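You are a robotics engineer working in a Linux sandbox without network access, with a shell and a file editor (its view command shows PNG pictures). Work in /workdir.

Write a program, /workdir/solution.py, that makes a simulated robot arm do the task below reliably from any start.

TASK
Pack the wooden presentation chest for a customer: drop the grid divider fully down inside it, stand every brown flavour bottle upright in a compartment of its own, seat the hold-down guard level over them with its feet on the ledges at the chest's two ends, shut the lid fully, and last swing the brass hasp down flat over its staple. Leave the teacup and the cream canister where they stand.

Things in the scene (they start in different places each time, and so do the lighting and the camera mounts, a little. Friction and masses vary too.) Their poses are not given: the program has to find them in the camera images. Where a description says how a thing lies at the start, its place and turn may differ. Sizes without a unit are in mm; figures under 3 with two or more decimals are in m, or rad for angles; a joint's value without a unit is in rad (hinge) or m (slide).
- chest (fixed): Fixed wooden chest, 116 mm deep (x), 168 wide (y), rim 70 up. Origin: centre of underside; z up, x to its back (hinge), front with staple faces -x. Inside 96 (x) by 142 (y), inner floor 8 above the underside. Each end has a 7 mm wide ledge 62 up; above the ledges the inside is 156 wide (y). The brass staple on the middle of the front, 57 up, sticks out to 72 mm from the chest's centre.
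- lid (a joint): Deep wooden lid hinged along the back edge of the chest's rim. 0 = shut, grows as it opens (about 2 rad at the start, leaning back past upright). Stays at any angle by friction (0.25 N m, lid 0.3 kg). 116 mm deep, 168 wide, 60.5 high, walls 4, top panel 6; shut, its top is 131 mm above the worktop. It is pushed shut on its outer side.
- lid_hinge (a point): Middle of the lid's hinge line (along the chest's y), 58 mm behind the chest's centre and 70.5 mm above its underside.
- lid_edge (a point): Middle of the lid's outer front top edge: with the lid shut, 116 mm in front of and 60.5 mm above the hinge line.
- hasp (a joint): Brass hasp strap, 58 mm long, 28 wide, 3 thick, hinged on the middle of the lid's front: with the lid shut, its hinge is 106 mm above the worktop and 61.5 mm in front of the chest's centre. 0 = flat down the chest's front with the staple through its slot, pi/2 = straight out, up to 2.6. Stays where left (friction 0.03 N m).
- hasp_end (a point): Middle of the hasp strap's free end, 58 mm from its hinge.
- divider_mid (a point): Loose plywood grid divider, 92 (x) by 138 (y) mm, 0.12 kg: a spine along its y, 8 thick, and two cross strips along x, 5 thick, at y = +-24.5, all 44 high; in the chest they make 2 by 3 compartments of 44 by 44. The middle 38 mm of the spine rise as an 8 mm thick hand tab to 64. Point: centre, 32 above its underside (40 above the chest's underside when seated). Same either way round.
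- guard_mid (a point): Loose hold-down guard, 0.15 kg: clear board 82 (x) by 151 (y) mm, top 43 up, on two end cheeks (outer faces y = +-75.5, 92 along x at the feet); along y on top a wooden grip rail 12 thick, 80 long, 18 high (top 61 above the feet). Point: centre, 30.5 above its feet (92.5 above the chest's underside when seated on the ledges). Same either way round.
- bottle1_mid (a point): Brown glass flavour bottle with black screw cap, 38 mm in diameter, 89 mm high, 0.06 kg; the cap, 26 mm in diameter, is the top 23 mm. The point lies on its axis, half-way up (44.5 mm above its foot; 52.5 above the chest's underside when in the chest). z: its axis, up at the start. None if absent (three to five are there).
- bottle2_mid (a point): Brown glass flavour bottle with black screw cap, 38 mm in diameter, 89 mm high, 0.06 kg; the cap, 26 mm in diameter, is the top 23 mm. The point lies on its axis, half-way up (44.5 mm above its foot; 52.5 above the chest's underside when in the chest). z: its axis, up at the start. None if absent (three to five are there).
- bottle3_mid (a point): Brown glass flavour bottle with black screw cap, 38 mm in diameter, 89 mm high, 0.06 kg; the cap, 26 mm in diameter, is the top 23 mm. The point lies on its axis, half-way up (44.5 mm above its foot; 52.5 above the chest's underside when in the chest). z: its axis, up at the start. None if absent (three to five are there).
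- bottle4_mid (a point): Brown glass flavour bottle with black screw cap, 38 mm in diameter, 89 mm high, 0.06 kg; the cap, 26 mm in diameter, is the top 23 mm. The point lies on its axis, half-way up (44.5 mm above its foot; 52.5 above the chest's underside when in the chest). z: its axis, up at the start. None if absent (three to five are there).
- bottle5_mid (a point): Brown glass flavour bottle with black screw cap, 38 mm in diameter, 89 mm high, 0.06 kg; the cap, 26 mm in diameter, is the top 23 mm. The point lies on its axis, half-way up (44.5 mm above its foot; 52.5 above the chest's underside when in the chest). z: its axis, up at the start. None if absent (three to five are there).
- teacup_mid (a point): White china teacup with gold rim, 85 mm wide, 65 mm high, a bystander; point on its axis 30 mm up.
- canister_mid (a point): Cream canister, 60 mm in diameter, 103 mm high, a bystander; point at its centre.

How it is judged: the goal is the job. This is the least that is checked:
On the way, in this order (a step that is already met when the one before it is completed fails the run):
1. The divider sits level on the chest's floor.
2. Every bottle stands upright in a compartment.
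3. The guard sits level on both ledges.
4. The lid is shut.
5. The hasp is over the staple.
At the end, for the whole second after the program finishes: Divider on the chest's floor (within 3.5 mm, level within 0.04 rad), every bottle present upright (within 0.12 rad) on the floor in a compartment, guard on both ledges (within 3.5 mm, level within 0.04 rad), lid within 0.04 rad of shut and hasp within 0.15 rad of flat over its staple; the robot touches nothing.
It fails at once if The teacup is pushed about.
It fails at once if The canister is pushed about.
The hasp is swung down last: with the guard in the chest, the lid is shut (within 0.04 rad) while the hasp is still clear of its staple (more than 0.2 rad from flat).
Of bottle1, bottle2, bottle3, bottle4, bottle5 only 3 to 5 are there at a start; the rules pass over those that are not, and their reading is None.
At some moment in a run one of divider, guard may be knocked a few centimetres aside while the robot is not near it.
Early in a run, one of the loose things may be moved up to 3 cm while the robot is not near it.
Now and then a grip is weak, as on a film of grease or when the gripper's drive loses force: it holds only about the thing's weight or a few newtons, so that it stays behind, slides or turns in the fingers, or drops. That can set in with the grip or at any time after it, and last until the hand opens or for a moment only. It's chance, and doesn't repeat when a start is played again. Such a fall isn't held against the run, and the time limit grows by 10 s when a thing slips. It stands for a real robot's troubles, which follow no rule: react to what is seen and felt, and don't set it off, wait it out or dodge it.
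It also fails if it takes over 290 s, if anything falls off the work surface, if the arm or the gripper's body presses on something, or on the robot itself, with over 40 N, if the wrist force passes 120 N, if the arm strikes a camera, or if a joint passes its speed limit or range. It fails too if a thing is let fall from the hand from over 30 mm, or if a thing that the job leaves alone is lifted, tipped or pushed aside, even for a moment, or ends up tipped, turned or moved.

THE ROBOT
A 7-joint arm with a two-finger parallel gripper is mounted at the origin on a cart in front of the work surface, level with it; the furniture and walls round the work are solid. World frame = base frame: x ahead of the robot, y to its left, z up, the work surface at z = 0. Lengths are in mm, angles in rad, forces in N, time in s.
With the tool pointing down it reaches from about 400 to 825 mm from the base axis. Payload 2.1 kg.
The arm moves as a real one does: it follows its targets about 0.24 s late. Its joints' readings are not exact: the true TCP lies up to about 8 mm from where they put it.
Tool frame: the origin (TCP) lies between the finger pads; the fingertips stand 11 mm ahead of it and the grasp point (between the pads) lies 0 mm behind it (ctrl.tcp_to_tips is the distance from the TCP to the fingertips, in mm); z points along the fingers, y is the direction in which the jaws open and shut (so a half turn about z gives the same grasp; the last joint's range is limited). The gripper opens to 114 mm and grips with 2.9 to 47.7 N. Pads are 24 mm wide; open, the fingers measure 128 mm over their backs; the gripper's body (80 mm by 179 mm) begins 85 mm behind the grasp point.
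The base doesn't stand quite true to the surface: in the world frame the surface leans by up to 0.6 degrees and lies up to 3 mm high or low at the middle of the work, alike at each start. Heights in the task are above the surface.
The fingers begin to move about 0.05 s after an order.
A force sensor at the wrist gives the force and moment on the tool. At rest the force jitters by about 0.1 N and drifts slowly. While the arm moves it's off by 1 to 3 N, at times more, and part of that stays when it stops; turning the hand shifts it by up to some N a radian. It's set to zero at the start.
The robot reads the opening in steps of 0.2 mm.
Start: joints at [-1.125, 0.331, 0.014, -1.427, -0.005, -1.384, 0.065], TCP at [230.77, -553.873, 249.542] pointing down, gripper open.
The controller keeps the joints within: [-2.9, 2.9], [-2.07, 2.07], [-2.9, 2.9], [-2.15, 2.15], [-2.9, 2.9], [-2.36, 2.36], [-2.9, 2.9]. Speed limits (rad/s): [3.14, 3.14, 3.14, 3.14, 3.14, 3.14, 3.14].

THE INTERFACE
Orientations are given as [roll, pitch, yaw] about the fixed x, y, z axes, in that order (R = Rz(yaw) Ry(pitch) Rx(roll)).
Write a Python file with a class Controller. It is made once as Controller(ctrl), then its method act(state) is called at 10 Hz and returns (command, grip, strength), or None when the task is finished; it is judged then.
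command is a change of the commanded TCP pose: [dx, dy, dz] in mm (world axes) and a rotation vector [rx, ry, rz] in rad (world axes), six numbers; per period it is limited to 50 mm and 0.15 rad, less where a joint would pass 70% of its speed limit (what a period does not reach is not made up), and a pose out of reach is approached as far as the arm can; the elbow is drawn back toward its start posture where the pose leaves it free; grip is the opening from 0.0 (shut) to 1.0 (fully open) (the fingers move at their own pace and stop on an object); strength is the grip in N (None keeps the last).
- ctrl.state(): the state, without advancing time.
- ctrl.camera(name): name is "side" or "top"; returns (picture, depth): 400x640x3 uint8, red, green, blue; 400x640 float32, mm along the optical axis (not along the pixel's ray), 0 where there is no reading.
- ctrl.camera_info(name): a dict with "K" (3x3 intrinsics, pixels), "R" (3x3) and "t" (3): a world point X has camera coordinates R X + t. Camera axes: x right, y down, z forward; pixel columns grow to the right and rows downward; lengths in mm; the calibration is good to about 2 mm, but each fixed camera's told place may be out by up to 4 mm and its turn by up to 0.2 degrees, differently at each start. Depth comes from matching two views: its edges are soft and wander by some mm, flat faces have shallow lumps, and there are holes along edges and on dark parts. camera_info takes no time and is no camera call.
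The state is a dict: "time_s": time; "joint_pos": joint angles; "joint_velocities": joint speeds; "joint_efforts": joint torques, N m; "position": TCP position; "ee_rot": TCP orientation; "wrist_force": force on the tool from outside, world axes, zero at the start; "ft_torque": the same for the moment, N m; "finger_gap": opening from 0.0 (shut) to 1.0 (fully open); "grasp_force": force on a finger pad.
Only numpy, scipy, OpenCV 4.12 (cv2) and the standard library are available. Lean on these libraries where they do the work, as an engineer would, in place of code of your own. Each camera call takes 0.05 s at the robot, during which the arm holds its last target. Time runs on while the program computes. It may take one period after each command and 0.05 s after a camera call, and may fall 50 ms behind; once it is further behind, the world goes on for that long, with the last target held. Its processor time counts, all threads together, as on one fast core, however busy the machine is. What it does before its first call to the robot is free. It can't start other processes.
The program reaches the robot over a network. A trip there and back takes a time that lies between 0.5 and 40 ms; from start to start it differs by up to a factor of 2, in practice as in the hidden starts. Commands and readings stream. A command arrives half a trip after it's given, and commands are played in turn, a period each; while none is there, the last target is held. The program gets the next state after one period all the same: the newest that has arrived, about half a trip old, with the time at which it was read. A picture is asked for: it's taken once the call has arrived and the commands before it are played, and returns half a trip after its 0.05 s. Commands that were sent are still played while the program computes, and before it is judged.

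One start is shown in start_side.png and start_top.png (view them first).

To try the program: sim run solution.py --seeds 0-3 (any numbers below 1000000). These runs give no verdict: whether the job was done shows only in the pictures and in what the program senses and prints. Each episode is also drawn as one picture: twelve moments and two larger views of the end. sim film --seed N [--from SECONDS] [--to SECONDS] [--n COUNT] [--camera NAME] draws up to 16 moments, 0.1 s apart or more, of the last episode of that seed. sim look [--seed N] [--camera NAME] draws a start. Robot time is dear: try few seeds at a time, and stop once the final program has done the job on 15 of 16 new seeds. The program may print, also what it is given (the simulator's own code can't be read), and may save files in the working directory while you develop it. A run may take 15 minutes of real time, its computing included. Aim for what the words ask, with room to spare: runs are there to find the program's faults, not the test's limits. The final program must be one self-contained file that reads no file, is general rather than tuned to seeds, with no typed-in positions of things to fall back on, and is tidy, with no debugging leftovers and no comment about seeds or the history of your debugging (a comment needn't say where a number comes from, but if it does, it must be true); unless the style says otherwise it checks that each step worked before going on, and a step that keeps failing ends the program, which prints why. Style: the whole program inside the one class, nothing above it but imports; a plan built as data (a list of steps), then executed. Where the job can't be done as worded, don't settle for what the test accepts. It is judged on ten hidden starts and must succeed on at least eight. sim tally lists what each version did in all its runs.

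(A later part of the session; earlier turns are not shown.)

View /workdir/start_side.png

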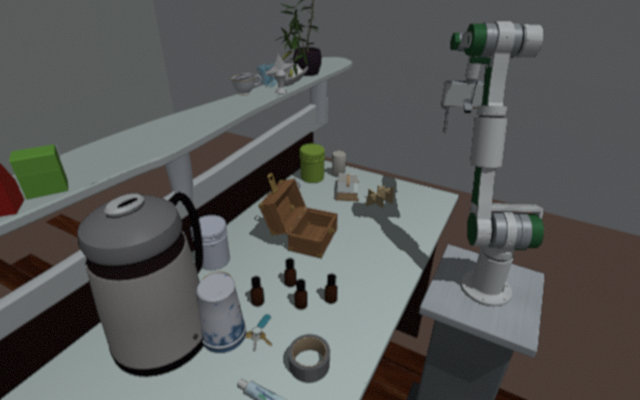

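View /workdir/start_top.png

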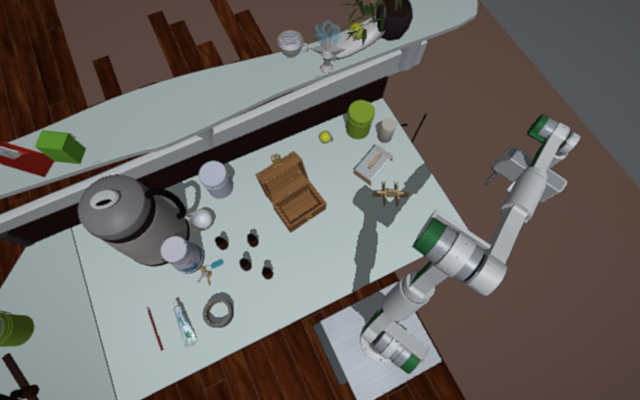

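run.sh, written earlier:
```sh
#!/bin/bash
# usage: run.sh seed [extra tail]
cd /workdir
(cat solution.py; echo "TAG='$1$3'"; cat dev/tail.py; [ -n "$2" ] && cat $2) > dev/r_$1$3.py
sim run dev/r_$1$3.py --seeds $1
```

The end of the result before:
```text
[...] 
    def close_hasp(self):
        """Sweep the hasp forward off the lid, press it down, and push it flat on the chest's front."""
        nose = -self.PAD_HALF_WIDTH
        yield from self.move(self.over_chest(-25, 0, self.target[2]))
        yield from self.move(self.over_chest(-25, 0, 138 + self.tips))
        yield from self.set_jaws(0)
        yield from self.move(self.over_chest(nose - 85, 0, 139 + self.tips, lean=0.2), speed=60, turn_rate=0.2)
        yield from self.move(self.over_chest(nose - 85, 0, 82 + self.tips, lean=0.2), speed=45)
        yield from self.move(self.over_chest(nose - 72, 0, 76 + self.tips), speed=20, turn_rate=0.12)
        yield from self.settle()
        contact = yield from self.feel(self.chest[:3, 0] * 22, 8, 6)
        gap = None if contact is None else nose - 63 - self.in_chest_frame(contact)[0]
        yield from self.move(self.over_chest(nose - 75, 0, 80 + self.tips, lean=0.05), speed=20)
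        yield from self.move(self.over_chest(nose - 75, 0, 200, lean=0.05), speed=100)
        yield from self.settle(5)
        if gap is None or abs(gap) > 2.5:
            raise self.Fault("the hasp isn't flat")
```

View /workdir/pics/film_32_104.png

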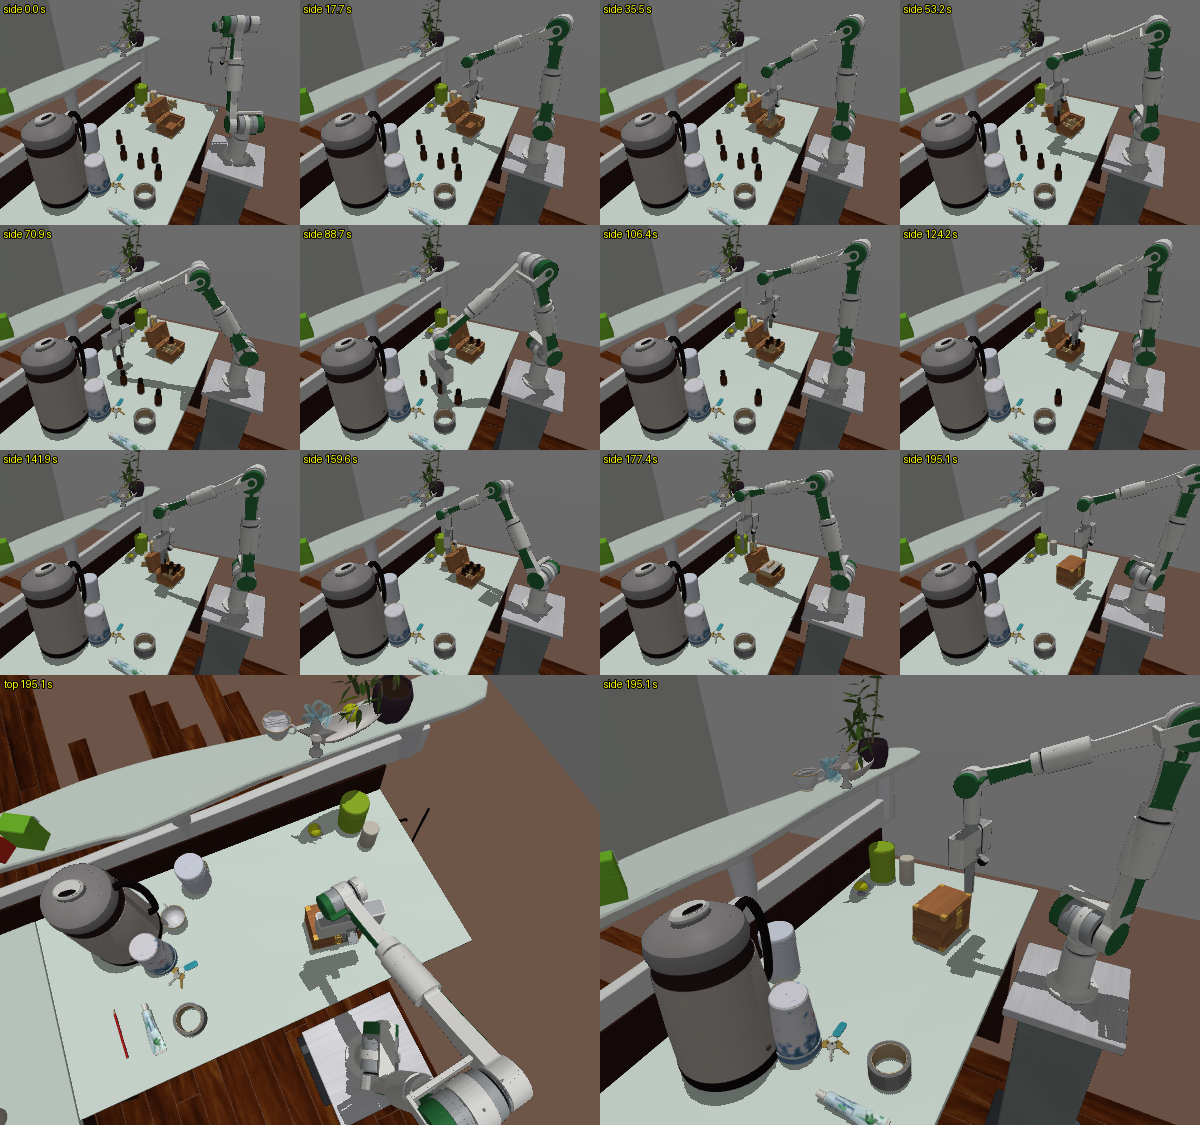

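```bash
cd /workdir && sed -n 270,560p solution.py
```

```bash
cd /workdir && sed -n 560,850p solution.py; awk 'length>120{print FILENAME": "FNR": "length}' solution.py; wc -l solution.py
```

```text
            self.views[name] = SimpleNamespace(
                K=camera.K, frame=camera.frame, origin=origin, rays=rays, depth=depth, points=points, arm=arm,
                valid=(depth > 0) & ~arm & (points[..., 2] > -25),
                colour=(picture - np.float32(black)) / np.float32(white - black))
        top = self.views["top"]
        self.remembered = np.where(top.arm, 0 if self.remembered is None else self.remembered, top.depth)

    def arm_mask(self, points, depth):
        """Pixels that may show the arm: above the fingertips, near the line from the base to the hand."""
        reach = np.hypot(*self.hand[:2, 3])
        cos, sin = np.float32(self.hand[:2, 3] / reach)
        along = points[..., 0] * cos + points[..., 1] * sin
        across = points[..., 1] * cos - points[..., 0] * sin
        height = points[..., 2] - np.float32(self.hand[2, 3])
        hand = (np.hypot(along - np.float32(reach), across) < 112) & (height > -self.tips - 5)
        links = (along < reach + 70) & (np.abs(across) < 190) & (height > 250)
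        base = np.hypot(along, across) < 190
        return cv2.dilate(np.uint8((hand | links | base) & (depth > 0)), np.ones((9, 9))) > 0

    def window(self, view, centre, radius, known=()):
        """The pixels round a place, and a function that draws what their depth would be with given solids."""
        spot = view.K @ self.apply(np.linalg.inv(view.frame), centre)
        r = int(radius * view.K[0, 0] / spot[2]) + 4
        u, v = np.clip((spot[:2] / spot[2]).astype(int), r, np.array(view.depth.shape[::-1]) - r)
        area = np.s_[v - r:v + r, u - r:u + r]
        fine = 4 * r if r < 36 else 2 * r
        rays = np.ascontiguousarray(cv2.resize(view.rays[area], (fine, fine)).reshape(-1, 3).T)
        behind = self.cast(view.origin, rays, known, -view.origin[2] / np.minimum(rays[2], -0.05))

        def draw(solids):
            sharp = self.cast(view.origin, rays, solids, behind).reshape(fine, fine)
            sharp = cv2.resize(sharp, (2 * r, 2 * r), interpolation=cv2.INTER_AREA)
            return cv2.GaussianBlur(sharp, (0, 0), 1.1)

        depth, points = view.depth[area], view.points[area]
        in_front = (depth < spot[2]) & (np.linalg.norm(points[..., :2] - centre[:2], axis=2) > radius - 18)
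        valid = view.valid[area] & ~(in_front & (points[..., 2] > 15))
        return SimpleNamespace(draw=draw, area=area, depth=depth, valid=valid, empty=draw([]))

    @staticmethod
    def misfit(windows, solids):
        """Depth error where the solids should show, as a share of the error without them.

        Taken in the camera that agrees best; infinite if no camera has a fair view of them."""
        best = np.inf
        for w in windows:
            drawn = w.draw(solids)
            zone = cv2.dilate(np.uint8(w.empty - drawn > 5), np.ones((3, 3))) > 0
            seen = zone & w.valid
            if seen.sum() > 0.5 * zone.sum() + 20:
                present, absent = (np.minimum(np.abs(depth - w.depth), 25)[seen].sum() for depth in (drawn, w.empty))
                best = min(best, present / absent)
        return best

    def fit(self, model, guesses, steps, windows, keep=1):
        """Refine the best guesses at a model's parameters until its drawn depth matches the cameras'."""
        steps = np.array(steps, float)

        def errors(x):
            solids = model(x)
            return np.concatenate([(w.draw(solids) - w.depth)[w.valid] for w in windows])

        def cost(x):
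            return np.minimum(np.abs(errors(x)), 25).sum()

        def refine(start):
            def residual(x):
                return np.r_[errors(start + x * steps), 0.1 * x]

            def jacobian(x):
                return np.array([residual(x + e) - residual(x - e) for e in 0.5 * np.eye(len(x))]).T

            return start + steps * least_squares(residual, np.zeros(len(steps)), jacobian, loss="soft_l1",
                                                 f_scale=4, max_nfev=10, xtol=0.02, ftol=1e-4).x

        best = min(map(refine, sorted(guesses, key=cost)[:keep]), key=cost)
        return SimpleNamespace(x=best, misfit=self.misfit(windows, model(best)))

    def windows(self, centre, radius, known):
        return [self.window(view, centre, radius, known) for view in self.views.values()]

    def wooden(self, view):
        red, green, blue = cv2.split(view.colour)
        return (red > 0.04 + 1.15 * blue) & (red > green) & view.valid

    def peaks(self, mask, known):
        """Summits, in the top view, of things within reach that the known solids don't explain."""
        view = self.views["top"]
        expected = -view.origin[2] / view.rays[..., 2]
        near = self.window(view, self.apply(self.chest, (0, 0, 60)), 260, known)
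        expected[near.area] = cv2.erode(near.empty, np.ones((3, 3)))
        raised = view.valid & (expected - view.depth > 14)
        heights = cv2.GaussianBlur(np.where(raised, view.points[..., 2], 0), (0, 0), 1.2)
        summit = (heights == cv2.dilate(heights, np.ones((11, 11)))) & (heights > 20) & raised
        points = view.points[summit & (cv2.dilate(np.uint8(mask), np.ones((3, 3))) > 0)]
        return [p for p in np.float64(points) if p[2] < 170 and p[0] > 190 and np.hypot(*p[:2]) < 830]

    def find_chest(self):
        """The chest's (x, y, yaw, lid angle) as each camera sees it."""
        top = self.views["top"]
        mask = self.wooden(top) & (np.abs(top.points[..., 2] - 120) < 80) & (top.points[..., 0] > 200)
        count, labels, stats, _ = cv2.connectedComponentsWithStats(np.uint8(mask))
        if count < 2:
            raise self.Fault("nothing wooden in sight")
        centre = top.points[labels == 1 + stats[1:, cv2.CC_STAT_AREA].argmax()].mean(0, dtype=float)
        guesses = [np.array([centre[0] - 60 * np.cos(yaw), centre[1] - 60 * np.sin(yaw), yaw, 1.95])
                   for yaw in np.arange(-0.9, 0.91, 0.15)]
        seen = {}
        for name, view in self.views.items():
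            fit = self.fit(lambda x: self.chest_solids(self.flat(*x[:3]), x[3]), guesses, (3, 3, 0.03, 0.03),
                           [self.window(view, centre, 170)], keep=3)
            if fit.misfit > self.GOOD_FIT:
                raise self.Fault(f"the chest's shape doesn't match in the {name} camera")
            seen[name], guesses = fit.x, [fit.x]
        return seen

    def fit_standing(self, part, guesses, floor, windows):
        """Fit an upright thing, from guesses at its (x, y) or (x, y, yaw)."""
        def pose(x):
            return np.r_[x[:2], floor, x[2:].sum(), 0, 0]

        fit = self.fit(lambda x: [(part.shapes, self.leaning(pose(x)))], guesses, (3, 3, 0.05)[:len(guesses[0])],
                       windows, keep=2)
        fit.pose = pose(fit.x)
        return fit

    def fit_tumbled(self, part, guesses, windows):
        """Fit a thing that may lie any way, from guesses at the pose of its middle."""
        def pose(x):
            return np.r_[self.apply(self.leaning(x), (0, 0, -part.top / 2)), x[3:]]

        fit = self.fit(lambda x: [(part.shapes, self.leaning(pose(x)))], guesses, (3, 3, 3, 0.06, 0.08, 0.08),
                       windows, keep=4)
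        fit.pose = pose(fit.x)
        return fit

    def find_part(self, part):
        """Pose of the divider or the guard, or None if it isn't in sight."""
        known, yaws = self.known_solids(), np.arange(0, np.pi, np.pi / 12)
        places = [(peak, self.windows(peak - (0, 0, 20), 105, known))
                  for peak in self.peaks(self.wooden(self.views["top"]), known)]
        fits = [self.fit_standing(part, [np.r_[peak[:2], yaw] for yaw in yaws], 0, windows)
                for peak, windows in places]
        if not any(fit.misfit < self.GOOD_FIT for fit in fits):
            leans = [(0, 0), (0.35, 0), (-0.35, 0), (0, 0.35), (0, -0.35)]
            fits = [self.fit_tumbled(part, [np.r_[peak - (0, 0, 24), yaw, lean] for yaw in yaws for lean in leans],
                                     windows)
                    for peak, windows in places if np.hypot(*(peak - self.chest[:3, 3])[:2]) < 220]
        best = min(fits, key=lambda fit: fit.misfit, default=None)
        return best.pose if best and best.misfit < self.FAIR_FIT else None

    def find_bottles(self):
        """Poses of the loose bottles in sight. Any that stand in a compartment are noted as packed."""
        known, found, doubtful = self.known_solids(), [], []
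        for peak in self.peaks(self.views["top"].colour.mean(2) < 0.36, known):
            floor = self.BOTTLE.seat if self.is_inside(peak) else 0
            fit = self.fit_standing(self.BOTTLE, [peak[:2]], floor, self.windows(peak - (0, 0, 35), 62, known))
            upright = (fit.misfit < (self.FAIR_FIT if floor else self.LOOSE_FIT)
                       and np.linalg.norm(fit.pose[:3] + (0, 0, self.BOTTLE.top) - peak) < 26)
            here = self.in_chest_frame(fit.pose[:3])[:2]
            place = min(self.COMPARTMENTS, key=lambda place: np.hypot(*(here - place)))
            if upright and (np.abs(here) > (70, 96)).any():
                found.append(fit.pose)
            elif upright and np.hypot(*(here - place)) < 8:
                self.filled.add(place)
            else:
                doubtful.append(peak)
                continue
            known = known + [(self.BOTTLE.shapes, self.leaning(fit.pose))]
        if len(found) + len(self.filled) < self.bottle_count:
            fits = [self.fit_fallen_bottle(peak, known) for peak in doubtful]
            best = min(fits, key=lambda fit: fit.misfit, default=None)
            if best and best.misfit < self.GOOD_FIT:
                found.append(best.pose)
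        return found

    def fit_fallen_bottle(self, peak, known):
        guesses = [np.r_[peak - (0, 0, 42), 0, 0, 0]]
        for heading in np.arange(0, 2 * np.pi, np.pi / 6):
            for tilt, along, down in ((1.57, -12, 17), (1.57, 12, 17), (0.9, 28, 35), (0.45, 14, 42), (2.4, -15, 40)):
                middle = peak - (along * np.cos(heading), along * np.sin(heading), down)
                guesses.append(np.r_[middle, 0, self.lean(tilt, heading)])
        return self.fit_tumbled(self.BOTTLE, guesses, self.windows(peak - (0, 0, 20), 85, known))

    def missing_bottles(self):
        """Compartments noted as filled in which the top camera sees no bottle."""
        missing = set()
        for place in self.filled:
            bottle = self.seated(self.BOTTLE, place)
            window = self.window(self.views["top"], self.apply(bottle[1], (0, 0, 50)), 62, self.known_solids(place))
            if 1.2 < self.misfit([window], [bottle]) < np.inf:
                missing.add(place)
        return missing

    # --------------------------------------------------------------- clearance

    def map_terrain(self, leave_out=()):
        """Height maps of all obstacles, each widened by one of the margins."""
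        view = self.views["top"]
        keep = self.remembered > 0
        for solids, radius in ((self.known_solids(), 230), (leave_out, 130)):
            if solids:
                w = self.window(view, self.apply(solids[0][1], (0, 0, 40)), radius)
                keep[w.area] &= cv2.dilate(np.uint8(w.empty - w.draw(solids) > 3), np.ones((5, 5))) == 0
        seen = view.origin + view.rays[keep] * self.remembered[keep, None]
        seen = seen[seen[:, 2] > 12]
        # Thin walls, such as the teacup's, look lower than they are.
        seen[:, 2] = np.maximum(seen[:, 2], np.minimum(2 * seen[:, 2], 68))
        modelled = self.known_solids() + [(self.HASP_SWEEP, self.lid_frame(self.chest, self.lid_angle))]
        points = np.concatenate([seen] + [self.apply(frame, self.skin(shapes, 4)) for shapes, frame in modelled])
        heights = np.zeros(self.MAP_SHAPE, np.float32)
        np.maximum.at(heights, self.cells(points), np.float32(points[:, 2]))
        for margin in self.MARGINS:
            size = 2 * int(margin / self.MAP_CELL) + 1
            self.terrain[margin] = cv2.dilate(heights, cv2.getStructuringElement(cv2.MORPH_ELLIPSE, (size, size)))

    def cells(self, points):
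        cells = np.rint((points[:, :2] - self.MAP_CORNER) / self.MAP_CELL).astype(int)
        return tuple(np.clip(cells, 0, np.array(self.MAP_SHAPE) - 1).T)

    def hand_points(self, opening):
        """The hand's surface in its own frame: fingers, their slides, body with its camera, and wrist."""
        inner, outer = opening / 2, opening / 2 + self.FINGER_THICKNESS + 1
        return np.concatenate([
            self.skin([(-12, 12, inner, outer, -74, self.tips), (-12, 12, -outer, -inner, -74, self.tips)], 5),
            self.skin([(-14, 14, -outer - 22, outer + 22, -85, -74), (-25, 25, -90, 90, -190, -85),
                       (-60, -25, -30, 30, -130, -85), (40, -290, -190)], 9)])

    def headroom(self, pose, points, margin):
        """Least height above the terrain of points fixed to the hand."""
        points = self.apply(self.hand_frame(pose), points)
        return (points[:, 2] - self.terrain[margin][self.cells(points)]).min()

    def clearance(self, pose, points):
        """The widest margin by which the hand misses everything; if there is none, minus the overlap."""
        for margin in self.MARGINS:
            spare = self.headroom(pose, points, margin) - 2
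            if spare > 0:
                return margin
        return spare

    def cruise_height(self, start, end, points, spare):
        """Lowest height at which the hand can go level from one pose to another."""
        count = int(max(np.hypot(*(end - start)[:2]) / 14, np.abs(end - start)[3:].max() / 0.14)) + 2
        return spare + max(pose[2] - self.headroom(pose, points, 12) for pose in np.linspace(start, end, count))

    def arm_can_lean(self, pose):
        """Whether the arm can hold a leaning hand pose with the wrist clear of things and of its limits."""
        wrist = self.apply(self.hand_frame(pose), (0, 0, -self.WRIST_TO_TCP))
        span = np.linalg.norm(wrist - self.SHOULDER)
        if np.hypot(*pose[4:]) < 0.55:
            return 395 < span < 890
        housing = wrist + self.skin([(95, -65, 0)], 20)
        inward = np.hypot(*pose[:2]) - np.hypot(*wrist[:2])
        return (475 < span < 850 and inward < 60
                and abs(pose[3] - np.arctan2(pose[1], pose[0])) < 2.05
                and (housing[:, 2] > self.terrain[12][self.cells(housing)]).all())

    def free_spots(self, radius):
        """Places in easy reach, nearest first, with room for a thing of this radius and the hand above it."""
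        low, tall = (cv2.distanceTransform(np.uint8(self.terrain[4] < limit), cv2.DIST_L2, 5) * self.MAP_CELL
                     for limit in (12, 105))
        x, y = np.indices(self.MAP_SHAPE) * self.MAP_CELL + self.MAP_CORNER[:, None, None]
        free = (low > radius + 18) & (tall > 112) & (np.abs(np.hypot(x, y) - 560) < 120) & (x > 290) & (np.abs(y) < 400)
        spots = np.dstack([x, y])[::4, ::4][free[::4, ::4]]
        return spots[np.argsort(np.hypot(*(spots - self.target[:2]).T))]

    # ------------------------------------------------------------------ motion

    @property
    def gap(self):
        return self.state["finger_gap"] * self.FULL_OPENING

    def tick(self):
        """Let one period pass, watching for hard contact and for the loss of what is being carried."""
        yield
        force = self.state["wrist_force"]
        size = np.linalg.norm(force)
        limit = self.BUMP_FORCE + self.DRIFT_PER_RADIAN * np.hypot(*self.target[4:])
        if size > limit and (self.hand[:3, 3] - self.target[:3]) @ force > 2 * size:
            self.target[:3] = self.hand[:3, 3]
            raise self.Fault("the hand bumped into something")
        if self.load:
            self.load.weak = self.load.weak + 1 if self.state["grasp_force"] < 0.6 * self.GRIP_FORCE else 0
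            if self.gap < self.load.width - 5:
                name, self.load = self.load.part.name, None
                raise self.Fault(f"the {name} slipped out of the fingers")

    def pause(self, seconds):
        for _ in range(round(seconds / self.PERIOD)):
            yield from self.tick()
```

```text
            yield from self.tick()

    def at_height(self, z, pose=None):
        pose = np.array(self.target if pose is None else pose)
        pose[2] = z
        return pose

    def move(self, goal, speed=260.0, turn_rate=0.9, watch=None):
        """Straight move with a soft start and stop; `watch` is called every period."""
        start, way = self.target.copy(), goal - self.target
        distance, angle = np.linalg.norm(way[:3]), np.linalg.norm(way[3:])
        if distance < 0.05 and angle < 1e-3:
            return
        roll = abs(way[3] - np.arctan2(goal[1], goal[0]) + np.arctan2(start[1], start[0]))
        lean = np.hypot(*way[4:])
        duration = max(distance / speed, np.sqrt(distance) / 22, angle / turn_rate, roll / 1.1, lean / 0.4)
        for s in np.linspace(0, 1, int(duration / self.PERIOD) + 2)[1:]:
            self.target = start + way * s * s * (3 - 2 * s)
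            yield from self.tick()
            if watch:
                watch()

    def settle(self, tolerance=1.5):
        """Wait for the arm to catch up with its target; if it rests free somewhere else, command it from there."""
        for count in range(30):
            yield from self.tick()
            error = np.linalg.inv(self.hand) @ self.hand_frame(self.target)
            if np.linalg.norm(error[:3, 3]) < tolerance and np.abs(error[:3, :3] - np.eye(3)).max() < 0.012:
                return
            if count == 17:
                if np.linalg.norm(self.state["wrist_force"]) > 4:
                    return
                self.sent = self.surface @ self.hand

    def feel(self, way, speed, force, run_on=False):
        """Creep along a vector until something pushes back; returns where the hand stopped, or None.

        Unless the motion is to run on, the arm's lag is waited out so that a late contact counts too."""
        start, length = self.target.copy(), np.linalg.norm(way)
        direction = np.array(way) / length
        rest = self.state["wrist_force"]
        step = speed * self.PERIOD
        for count in range(int(length / step) + (1 if run_on else 5)):
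            self.target[:3] = start[:3] + direction * min((count + 1) * step, length)
            yield from self.tick()
            if (rest - self.state["wrist_force"]) @ direction > force:
                contact = self.hand[:3, 3].copy()
                self.target[:3] += direction * ((contact - self.target[:3]) @ direction)
                return contact
        return None

    def feel_down(self, z, speed=10.0, force=2.5, run_on=False):
        if z >= self.target[2]:
            return None
        return (yield from self.feel((0, 0, z - self.target[2]), speed, force, run_on))

    def set_jaws(self, opening):
        self.opening = opening
        for _ in range(12):
            yield
            if abs(self.gap - opening) < 1.5:
                return

    def close_on(self, origin, width, strength):
        """Close gently on a thing of known width; returns where the jaws have brought its origin."""
        self.strength = strength
        self.opening = min(self.opening, width + 16)
        met = self.hand[:3, 3]
        for _ in range(25):
            before = self.gap
            self.opening = max(self.opening - 5, 0)
            yield
            if self.state["grasp_force"] < 1:
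                met = self.hand[:3, 3]
            firm = self.state["grasp_force"] > 0.8 * strength or self.opening < max(width - 15, 1)
            if firm and abs(self.gap - before) < 0.3:
                break
        self.opening = 0.0
        if abs(self.gap - width) > 3.5:
            raise self.Fault(f"the jaws closed to {self.gap:.1f} mm, not {width:.0f} mm")
        tcp, jaws = self.hand[:3, 3], self.hand[:3, 1]
        origin = origin + tcp - met
        return origin + jaws * (jaws @ (tcp - origin))

    def release(self):
        self.load = None
        yield from self.set_jaws(min(self.gap + 10, self.FULL_OPENING))

    def travel(self, goal, lowest=0.0):
        """Take the empty hand to above a pose, over everything on the way."""
        points = self.hand_points(max(self.opening, self.gap))
        height = max(self.cruise_height(self.target, goal, points, 22), goal[2], lowest)
        yield from self.move(self.at_height(max(height, self.target[2])))
        yield from self.move(self.at_height(height, goal))

    def back_off(self):
        """After a fault: put down what is still held, rise clear, and make way for the cameras."""
        try:
            if self.load:
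                yield from self.settle(4)
                yield from self.feel_down(self.hang(self.target) - 8, 25, 3)
        except self.Fault as fault:
            self.report(fault)
        try:
            yield from self.release()
            yield from self.move(self.at_height(max(self.target[2], 230)), speed=130)
            if self.terrain:
                yield from self.stand_aside(1 if self.in_chest_frame(self.target[:3])[1] < -110 else -1)
        except self.Fault as fault:
            self.report(fault)

    def stand_aside(self, side):
        """Park the hand to the left (1) or right (-1) of the chest, out of the cameras' way."""
        yield from self.travel(np.array([370, side * 300, 230, side * 0.3, 0, 0]))
        yield from self.settle(8)

    # ---------------------------------------------------------------- handling

    def wrist_yaws(self, position, yaws):
        """The turns of the given yaws that the last joint can make at a position."""
        bearing = np.arctan2(position[1], position[0])
        yaws = bearing + (np.array(yaws) - bearing + np.pi) % (2 * np.pi) - np.pi
        return yaws[np.abs(yaws - bearing) < self.WRIST_ROLL_RANGE]

    def grip_yaws(self, part, pose):
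        return self.wrist_yaws(pose, pose[3] + np.arange(0, 2 * np.pi, np.pi / (12 if part is self.BOTTLE else 1)))

    def plan_centring(self, part, pose):
        """Two hand poses at right angles, across and along a standing thing; None if there is no room."""
        across, along = (self.hand_points(width + self.JAW_PLAY) for width in part.centring[:2])
        options = []
        for yaw in self.grip_yaws(part, pose):
            second = np.r_[pose[:2], part.centring[2], yaw, 0, 0]
            for other in self.wrist_yaws(pose, (yaw - np.pi / 2, yaw + np.pi / 2)):
                first = np.r_[second[:3], other, 0, 0]
                room = min(self.clearance(first, across), self.clearance(second, along), 12)
                effort = abs(other - self.target[3]) + abs(other - yaw) + 1.5 * abs(yaw - self.yaw_of(self.chest))
                options.append((room, -effort, first, second))
        room, _, first, second = max(options, key=lambda option: option[:2])
        return (first, second) if room >= 4 else None

    def reach_down(self, pose, part_top, slack=0.0):
        """Lower the open hand round a thing; it may be stopped up to `slack` short."""
        above = self.at_height(max(part_top + self.tips + 14, pose[2] + 20), pose)
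        yield from self.travel(above)
        yield from self.move(above)
        yield from self.settle(5)
        contact = yield from self.feel_down(pose[2], 45, 5)
        if contact is not None and contact[2] > pose[2] + slack:
            raise self.Fault("a finger landed on something")
        yield from self.settle(1.0)

    def take_hold(self, part, pose, width):
        """Grip a thing whose pose is known, and note how it sits in the hand."""
        origin = yield from self.close_on(pose[:3], width, self.GRIP_FORCE)
        in_hand = np.linalg.inv(self.hand) @ self.leaning(np.r_[origin, pose[3:]])
        self.load = SimpleNamespace(part=part, width=width, weak=0, in_hand=in_hand,
                                    points=self.apply(in_hand, self.skin(part.shapes, 6)))

    def hang(self, pose):
        """How far the load reaches below the TCP in a hand pose."""
        return pose[2] - self.apply(self.hand_frame(pose), self.load.points)[:, 2].min()

    def pick(self, part, first, second):
        """Centre a standing thing under the hand in both directions, and grip it."""
        across, along, height = part.centring
        self.opening = across + self.JAW_PLAY
        yield from self.reach_down(first, part.top)
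        origin = yield from self.close_on(np.r_[first[:2], 0], across, self.PINCH_FORCE)
        second[:2] = origin[:2]
        yield from self.set_jaws(along + 18)
        above = self.cruise_height(first, second, self.hand_points(self.opening), 0)
        if above > height:
            yield from self.move(self.at_height(above + 4))
        yield from self.move(self.at_height(self.target[2], second))
        yield from self.move(second, speed=100)
        yield from self.settle(1.0)
        width, hold = part.grip
        if part is self.BOTTLE:
            # Pushed at the cap a bottle would tip rather than slide, so both pinches are low on its body.
            origin = yield from self.close_on(origin, along, self.PINCH_FORCE)
            yield from self.set_jaws(along + 10)
            yield from self.move(np.r_[origin[:2], hold, second[3:]], speed=130)
        else:
            contact = yield from self.feel_down(hold - 13)
            if contact is None:
                raise self.Fault(f"the fingertips didn't find the {part.name}")
            yield from self.move(self.at_height(contact[2] + 1.5))
        yield from self.settle(0.6)
        yield from self.take_hold(part, np.r_[origin[:2], self.target[2] - hold, second[3:]], width)

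    def check_grip(self):
        """Notice a grip that has gone weak where the load can be stood on bare surface."""
        if self.load.weak >= 2 and self.load.in_hand[2, 2] < -0.995 and np.hypot(*self.target[4:]) < 0.05:
            below = self.apply(self.hand_frame(self.target), self.load.points)
            if not self.terrain[8][self.cells(below)].any():
                raise self.WeakGrip

    def regrip(self):
        """Stand the load on the surface right here, let go, and grip it afresh."""
        load, hang = self.load, self.hang(self.target)
        self.report(f"the grip on the {load.part.name} went weak, gripping again")
        yield from self.move(self.at_height(min(self.target[2], hang + 22)), speed=100)
        yield from self.feel_down(hang - 1, 30, 4)
        yield from self.settle()
        yield from self.release()
        yield from self.move(self.at_height(hang + 1))
        yield from self.settle(0.8)
        frame = self.hand @ load.in_hand
        yield from self.take_hold(load.part, np.r_[frame[:2, 3], 0, self.yaw_of(frame), 0, 0], load.width)

    def route(self, goal):
        """Level legs that take the load to above a pose, as low as the things on the way allow."""
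        points = np.concatenate([self.hand_points(self.gap), self.load.points])
        here, there = self.in_chest_frame([self.target[:3], goal[:3]])
        beside = np.sign(here[1]) * (102 + self.load.part.radius)
        routes = [[goal]]
        if abs(here[1]) > 84 and self.is_inside(goal[:3]):
            routes += [[np.r_[self.over_chest(x, beside * out, 0)[:3], goal[3:]], goal]
                       for x in (there[0], -60) for out in (1, 1.4)]
        options = []
        for route in routes:
            legs, cost = [], 0
            for start, end in zip([self.target] + route, route):
                legs.append(self.at_height(self.cruise_height(start, end, points, self.CARRY_HEIGHT), end))
                cost += (np.hypot(*(end - start)[:2]) + 20) * (legs[-1][2] - 20)
            options.append((cost, legs))
        return min(options, key=lambda option: option[0])[1]

    def carry(self, goal):
        for _ in range(3):
            try:
                for leg in self.route(goal):
                    yield from self.move(self.at_height(max(leg[2], self.target[2])), 110, watch=self.check_grip)
                    yield from self.pause(0.1)
                    yield from self.move(self.at_height(self.target[2], leg), 150, watch=self.check_grip)
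                yield from self.settle(4)
                return
            except self.WeakGrip:
                yield from self.regrip()
        raise self.Fault(f"the grip on the {self.load.part.name} keeps going weak")

    def resting_poses(self):
        """Hand poses, nearest first, that put the load on a free part of the surface.

        The load is stood upright if the hand can lean that far. If not it is laid flat, turned so
        that it can be gripped again with the hand leaning."""
        def slant(yaw):
            return self.slant(self.hand_frame(np.r_[0, 0, 0, yaw, 0, 0]) @ self.load.in_hand)

        tilt, heading_in_hand = slant(0)
        lying = tilt > self.MOST_LEAN
        angle = np.clip(np.pi / 2 * lying - tilt, -self.MOST_LEAN, self.MOST_LEAN)
        points = self.hand_points(self.gap + 16)
        for spot in self.free_spots(50 if lying else self.load.part.radius):
            bearing = np.arctan2(spot[1], spot[0])
            sideways = bearing + np.array([1.57, -1.57, 1.2, -1.2, 1.9, -1.9]) - heading_in_hand
            yaws = self.wrist_yaws(spot, sideways if tilt > 0.2 else [self.target[3], bearing])
            for yaw in sorted(yaws, key=lambda yaw: abs(yaw - self.target[3])):
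                heading = yaw + heading_in_hand
                pose = np.r_[spot, 0, yaw, self.lean(angle, heading)]
                needed = [self.at_height(self.hang(pose) + 4, pose)]
                if lying:
                    needed += [np.r_[spot, 25, turn, self.lean(0.8, heading)] for turn in self.wrist_yaws(spot, [heading])]
                if all(self.arm_can_lean(pose) and self.clearance(pose, points) >= 8 for pose in needed):
                    yield needed[0]

    def set_down(self):
        pose = next(self.resting_poses(), None)
        if pose is None:
            raise self.Fault(f"no free place for the {self.load.part.name}")
        yield from self.carry(pose)
        yield from self.move(self.at_height(min(self.target[2], pose[2] + 18)), speed=100)
        yield from self.settle()
        yield from self.feel_down(pose[2] - 18, 14, 2.5)
        yield from self.pause(0.3)
        yield from self.release()
        yield from self.set_jaws(min(self.gap + 6, self.FULL_OPENING))
        yield from self.move(self.at_height(170), speed=130)

    def rescue_grips(self, part, pose):
        """Ways to take hold of a thing as it lies: (hand pose, width, rank)."""
        frame = self.leaning(pose)
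        tilt, heading = self.slant(frame)
        grips = []
        if tilt < 0.6:
            turns = [(yaw, part.grip[0]) for yaw in self.grip_yaws(part, pose)]
            if part is not self.BOTTLE:
                turns += [(yaw, part.centring[0]) for yaw in self.wrist_yaws(pose, pose[3] + np.array([-1.57, 1.57]))]
            handle = self.apply(frame, (0, 0, part.grip[1] + 3))
            grips = [(np.r_[handle, yaw, pose[4:]], width, 3) for yaw, width in turns]
solution.py: 823: 123
1107 solution.py
```

```bash
cd /workdir && cat dev/d1.py dev/run.sh; python3 - <<'E'
s=open('solution.py').read()
old="""                    needed += [np.r_[spot, 25, turn, self.lean(0.8, heading)] for turn in self.wrist_yaws(spot, [heading])]
"""
new="""                    needed += [np.r_[spot, 25, turn, self.lean(0.8, heading)]
                               for turn in self.wrist_yaws(spot, [heading])]
"""
assert old in s
s=s.replace(old,new)
open('solution.py','w').write(s)
E
awk 'length>120{print FILENAME": "FNR": "length}' solution.py; python3 -m pyflakes solution.py 2>&1 | head
```

```bash
cd /workdir && time dev/run.sh 5 dev/d1.py > data/o5.txt 2>&1; grep -v DBG data/o5.txt | tail -40
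```

```text
DROPS=[('bottle',100,150)]
_B3=Controller
class Controller(_B3):
    # DROPS: list of (part name, chest-frame |y| below which to let go, min TCP z)
    def act(s,st):
        r=super().act(st)
        if r is None: return r
        if getattr(s,'dn',0)>0:
            s.dn-=1; return r[0],s.dw/114,r[2]
        if DROPS and s.load and s.load.part.name==DROPS[0][0] and s.is_target() and abs(s.in_chest_frame(s.hand[:3,3])[1])<DROPS[0][1] and s.hand[2,3]>DROPS[0][2]:
            s.report('HOOK drop %s'%(DROPS.pop(0),)); s.dn=3; s.dw=s.gap+8
            return r[0],s.dw/114,r[2]
        return r
    def is_target(s): return not getattr(s,'resc',False)
    def rescue(s,*a):
        s.resc=True
        try: yield from super().rescue(*a)
        finally: s.resc=False
    def __init__(s,c): super().__init__(c); s.plan=s.plan[:4]
#!/bin/bash
# usage: run.sh seed [extra tail]
cd /workdir
rm -f data/look_$1$3_*; (cat solution.py; echo "TAG='$1$3'"; cat dev/tail.py; [ -n "$2" ] && cat $2) > dev/r_$1$3.py
sim run dev/r_$1$3.py --seeds $1
```

```text
seed 5: ran (190.88 s, 4.93 s of it while the program computed)
  peaks (forces smoothed over 0.04 s; joint_speed as a share of its limit): {'wrist_N': 29.6, 'joint_speed': 0.76}
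  printed:
       0.0 s  3 bottles in sight
       2.4 s  find the chest: done
      17.5 s  locate the chest by touch: done
      40.3 s  drop in the divider: done
      54.3 s  HOOK drop ('bottle', 100, 150)
      54.9 s  stand the bottles in it, try 1: the bottle slipped out of the fingers
      57.0 s  moving the bottle to where it can be picked up squarely
      74.2 s  moving the bottle to where it can be picked up squarely
      79.7 s  stand the bottles in it, try 2: a finger landed on something
      85.5 s  moving the bottle to where it can be picked up squarely
      94.6 s  stand the bottles in it, try 3: the jaws closed to 32.3 mm, not 26 mm
     100.7 s  moving the bottle to where it can be picked up squarely
     135.9 s  the grip on the bottle went weak, gripping again
     189.1 s  stand the bottles in it: done
seed 5 drawn, picture: /workdir/pics/film_34_5.png
1 run

real	4m3.630s
user	0m0.041s
sys	0m0.012s
```

View /workdir/pics/film_34_5.png

```bash
cd /workdir && cat data/o5.txt | cut -c1-220 | sed -n 1,120p; sim tally | tail -3
```

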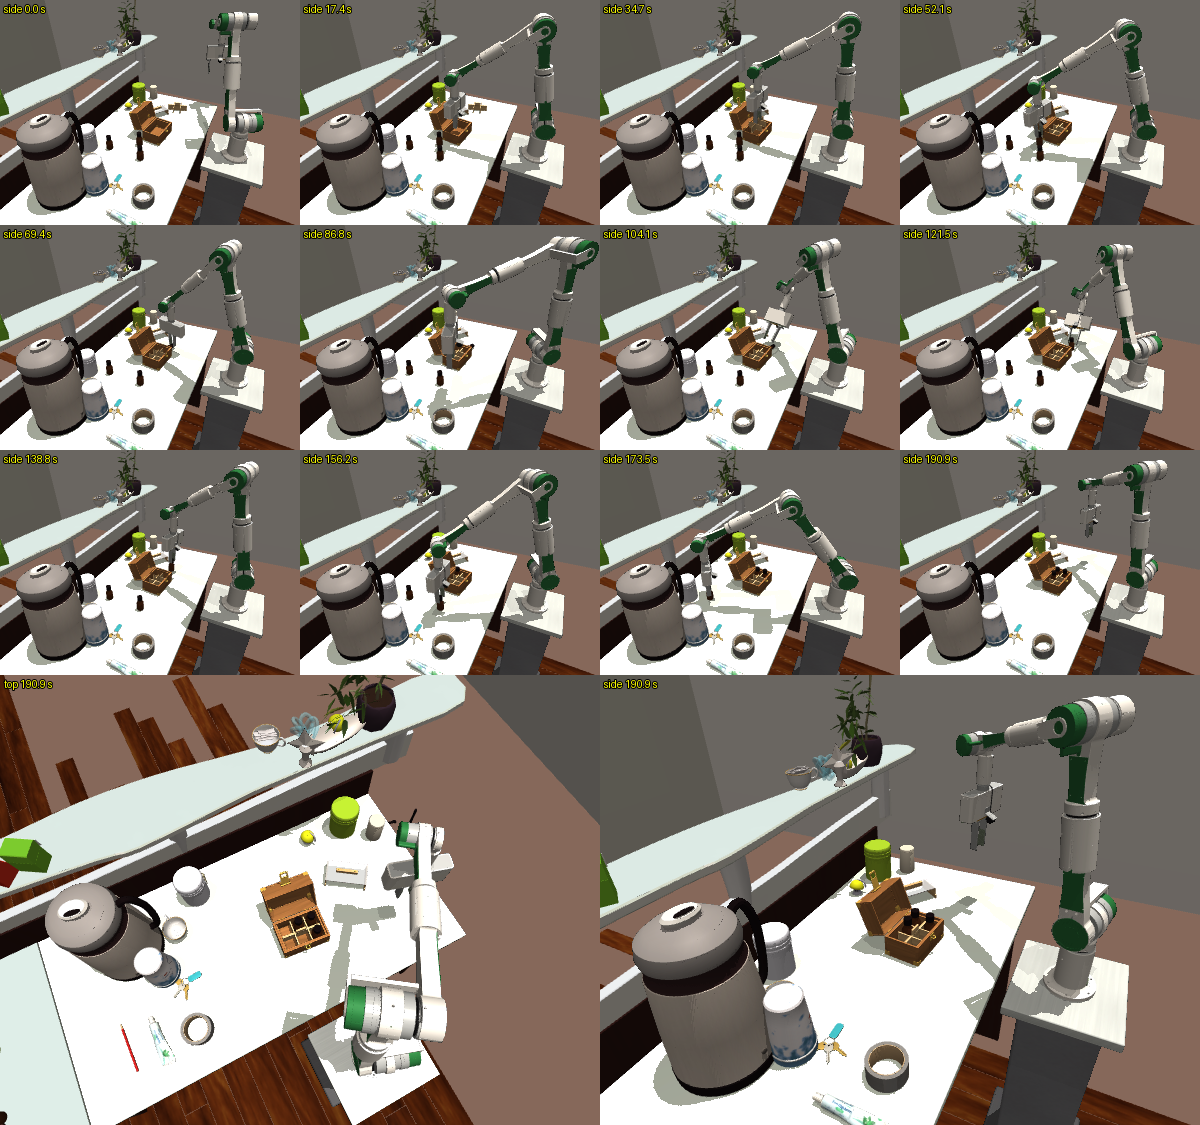

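```text
seed 5: ran (190.88 s, 4.93 s of it while the program computed)
  peaks (forces smoothed over 0.04 s; joint_speed as a share of its limit): {'wrist_N': 29.6, 'joint_speed': 0.76}
  printed:
       0.0 s  3 bottles in sight
       2.4 s  find the chest: done
      17.5 s  locate the chest by touch: done
      20.3 s  DBG fetch divider [ 449.36 -321.5     0.      1.85    0.      0.  ]
      36.9 s  DBG divider (0,0) short -0.1
      40.3 s  drop in the divider: done
      40.3 s  DBG fetch bottle [520.98 142.03   0.     0.     0.     0.  ]
      54.3 s  HOOK drop ('bottle', 100, 150)
      54.4 s  DBG force dip 0.0
      54.9 s  stand the bottles in it, try 1: the bottle slipped out of the fingers
      57.0 s  DBG fetch bottle [489.92  62.35  72.7   -0.1    1.7    0.07]
      57.0 s  moving the bottle to where it can be picked up squarely
      62.7 s  DBG in hand [79.4  0.   3.8]
      74.2 s  DBG fetch bottle [452.08 -72.73  13.1    0.01   1.38  -0.57]
      74.2 s  moving the bottle to where it can be picked up squarely
      79.7 s  stand the bottles in it, try 2: a finger landed on something
      85.5 s  DBG fetch bottle [453.47 -70.46  15.18   0.03   1.39  -0.6 ]
      85.5 s  moving the bottle to where it can be picked up squarely
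      94.6 s  stand the bottles in it, try 3: the jaws closed to 32.3 mm, not 26 mm
     100.7 s  DBG fetch bottle [439.12 -68.16  14.67   0.01   1.44  -0.41]
     100.7 s  moving the bottle to where it can be picked up squarely
     110.1 s  DBG in hand [12.2  0.  23.5]
     125.1 s  DBG fetch bottle [ 422.71 -131.47    0.      0.      0.      0.  ]
     135.8 s  DBG force dip 20.0
     135.9 s  the grip on the bottle went weak, gripping again
     142.6 s  DBG force dip 19.7
     144.9 s  DBG bottle (26,-49) short 5.9
     146.0 s  DBG fetch bottle [461.03 241.67   0.     0.     0.     0.  ]
     165.0 s  DBG bottle (-26,-49) short 0.2
     166.1 s  DBG fetch bottle [662.95 241.87   0.     0.     0.     0.  ]
     186.2 s  DBG bottle (26,0) short 0.0
     189.1 s  stand the bottles in it: done
seed 5 drawn, picture: /workdir/pics/film_34_5.png
1 run
version 22, dev/r_105.py: 1 runs, on seeds 105; peak wrist force 14 N, highest fall 0 mm, largest shift of a thing to be left alone 0 mm
version 23, dev/r_5.py: 1 runs, on seeds 5; peak wrist force 30 N, highest fall 19 mm, largest shift of a thing to be left alone 0 mm
The program as it stands hasn't run.
```

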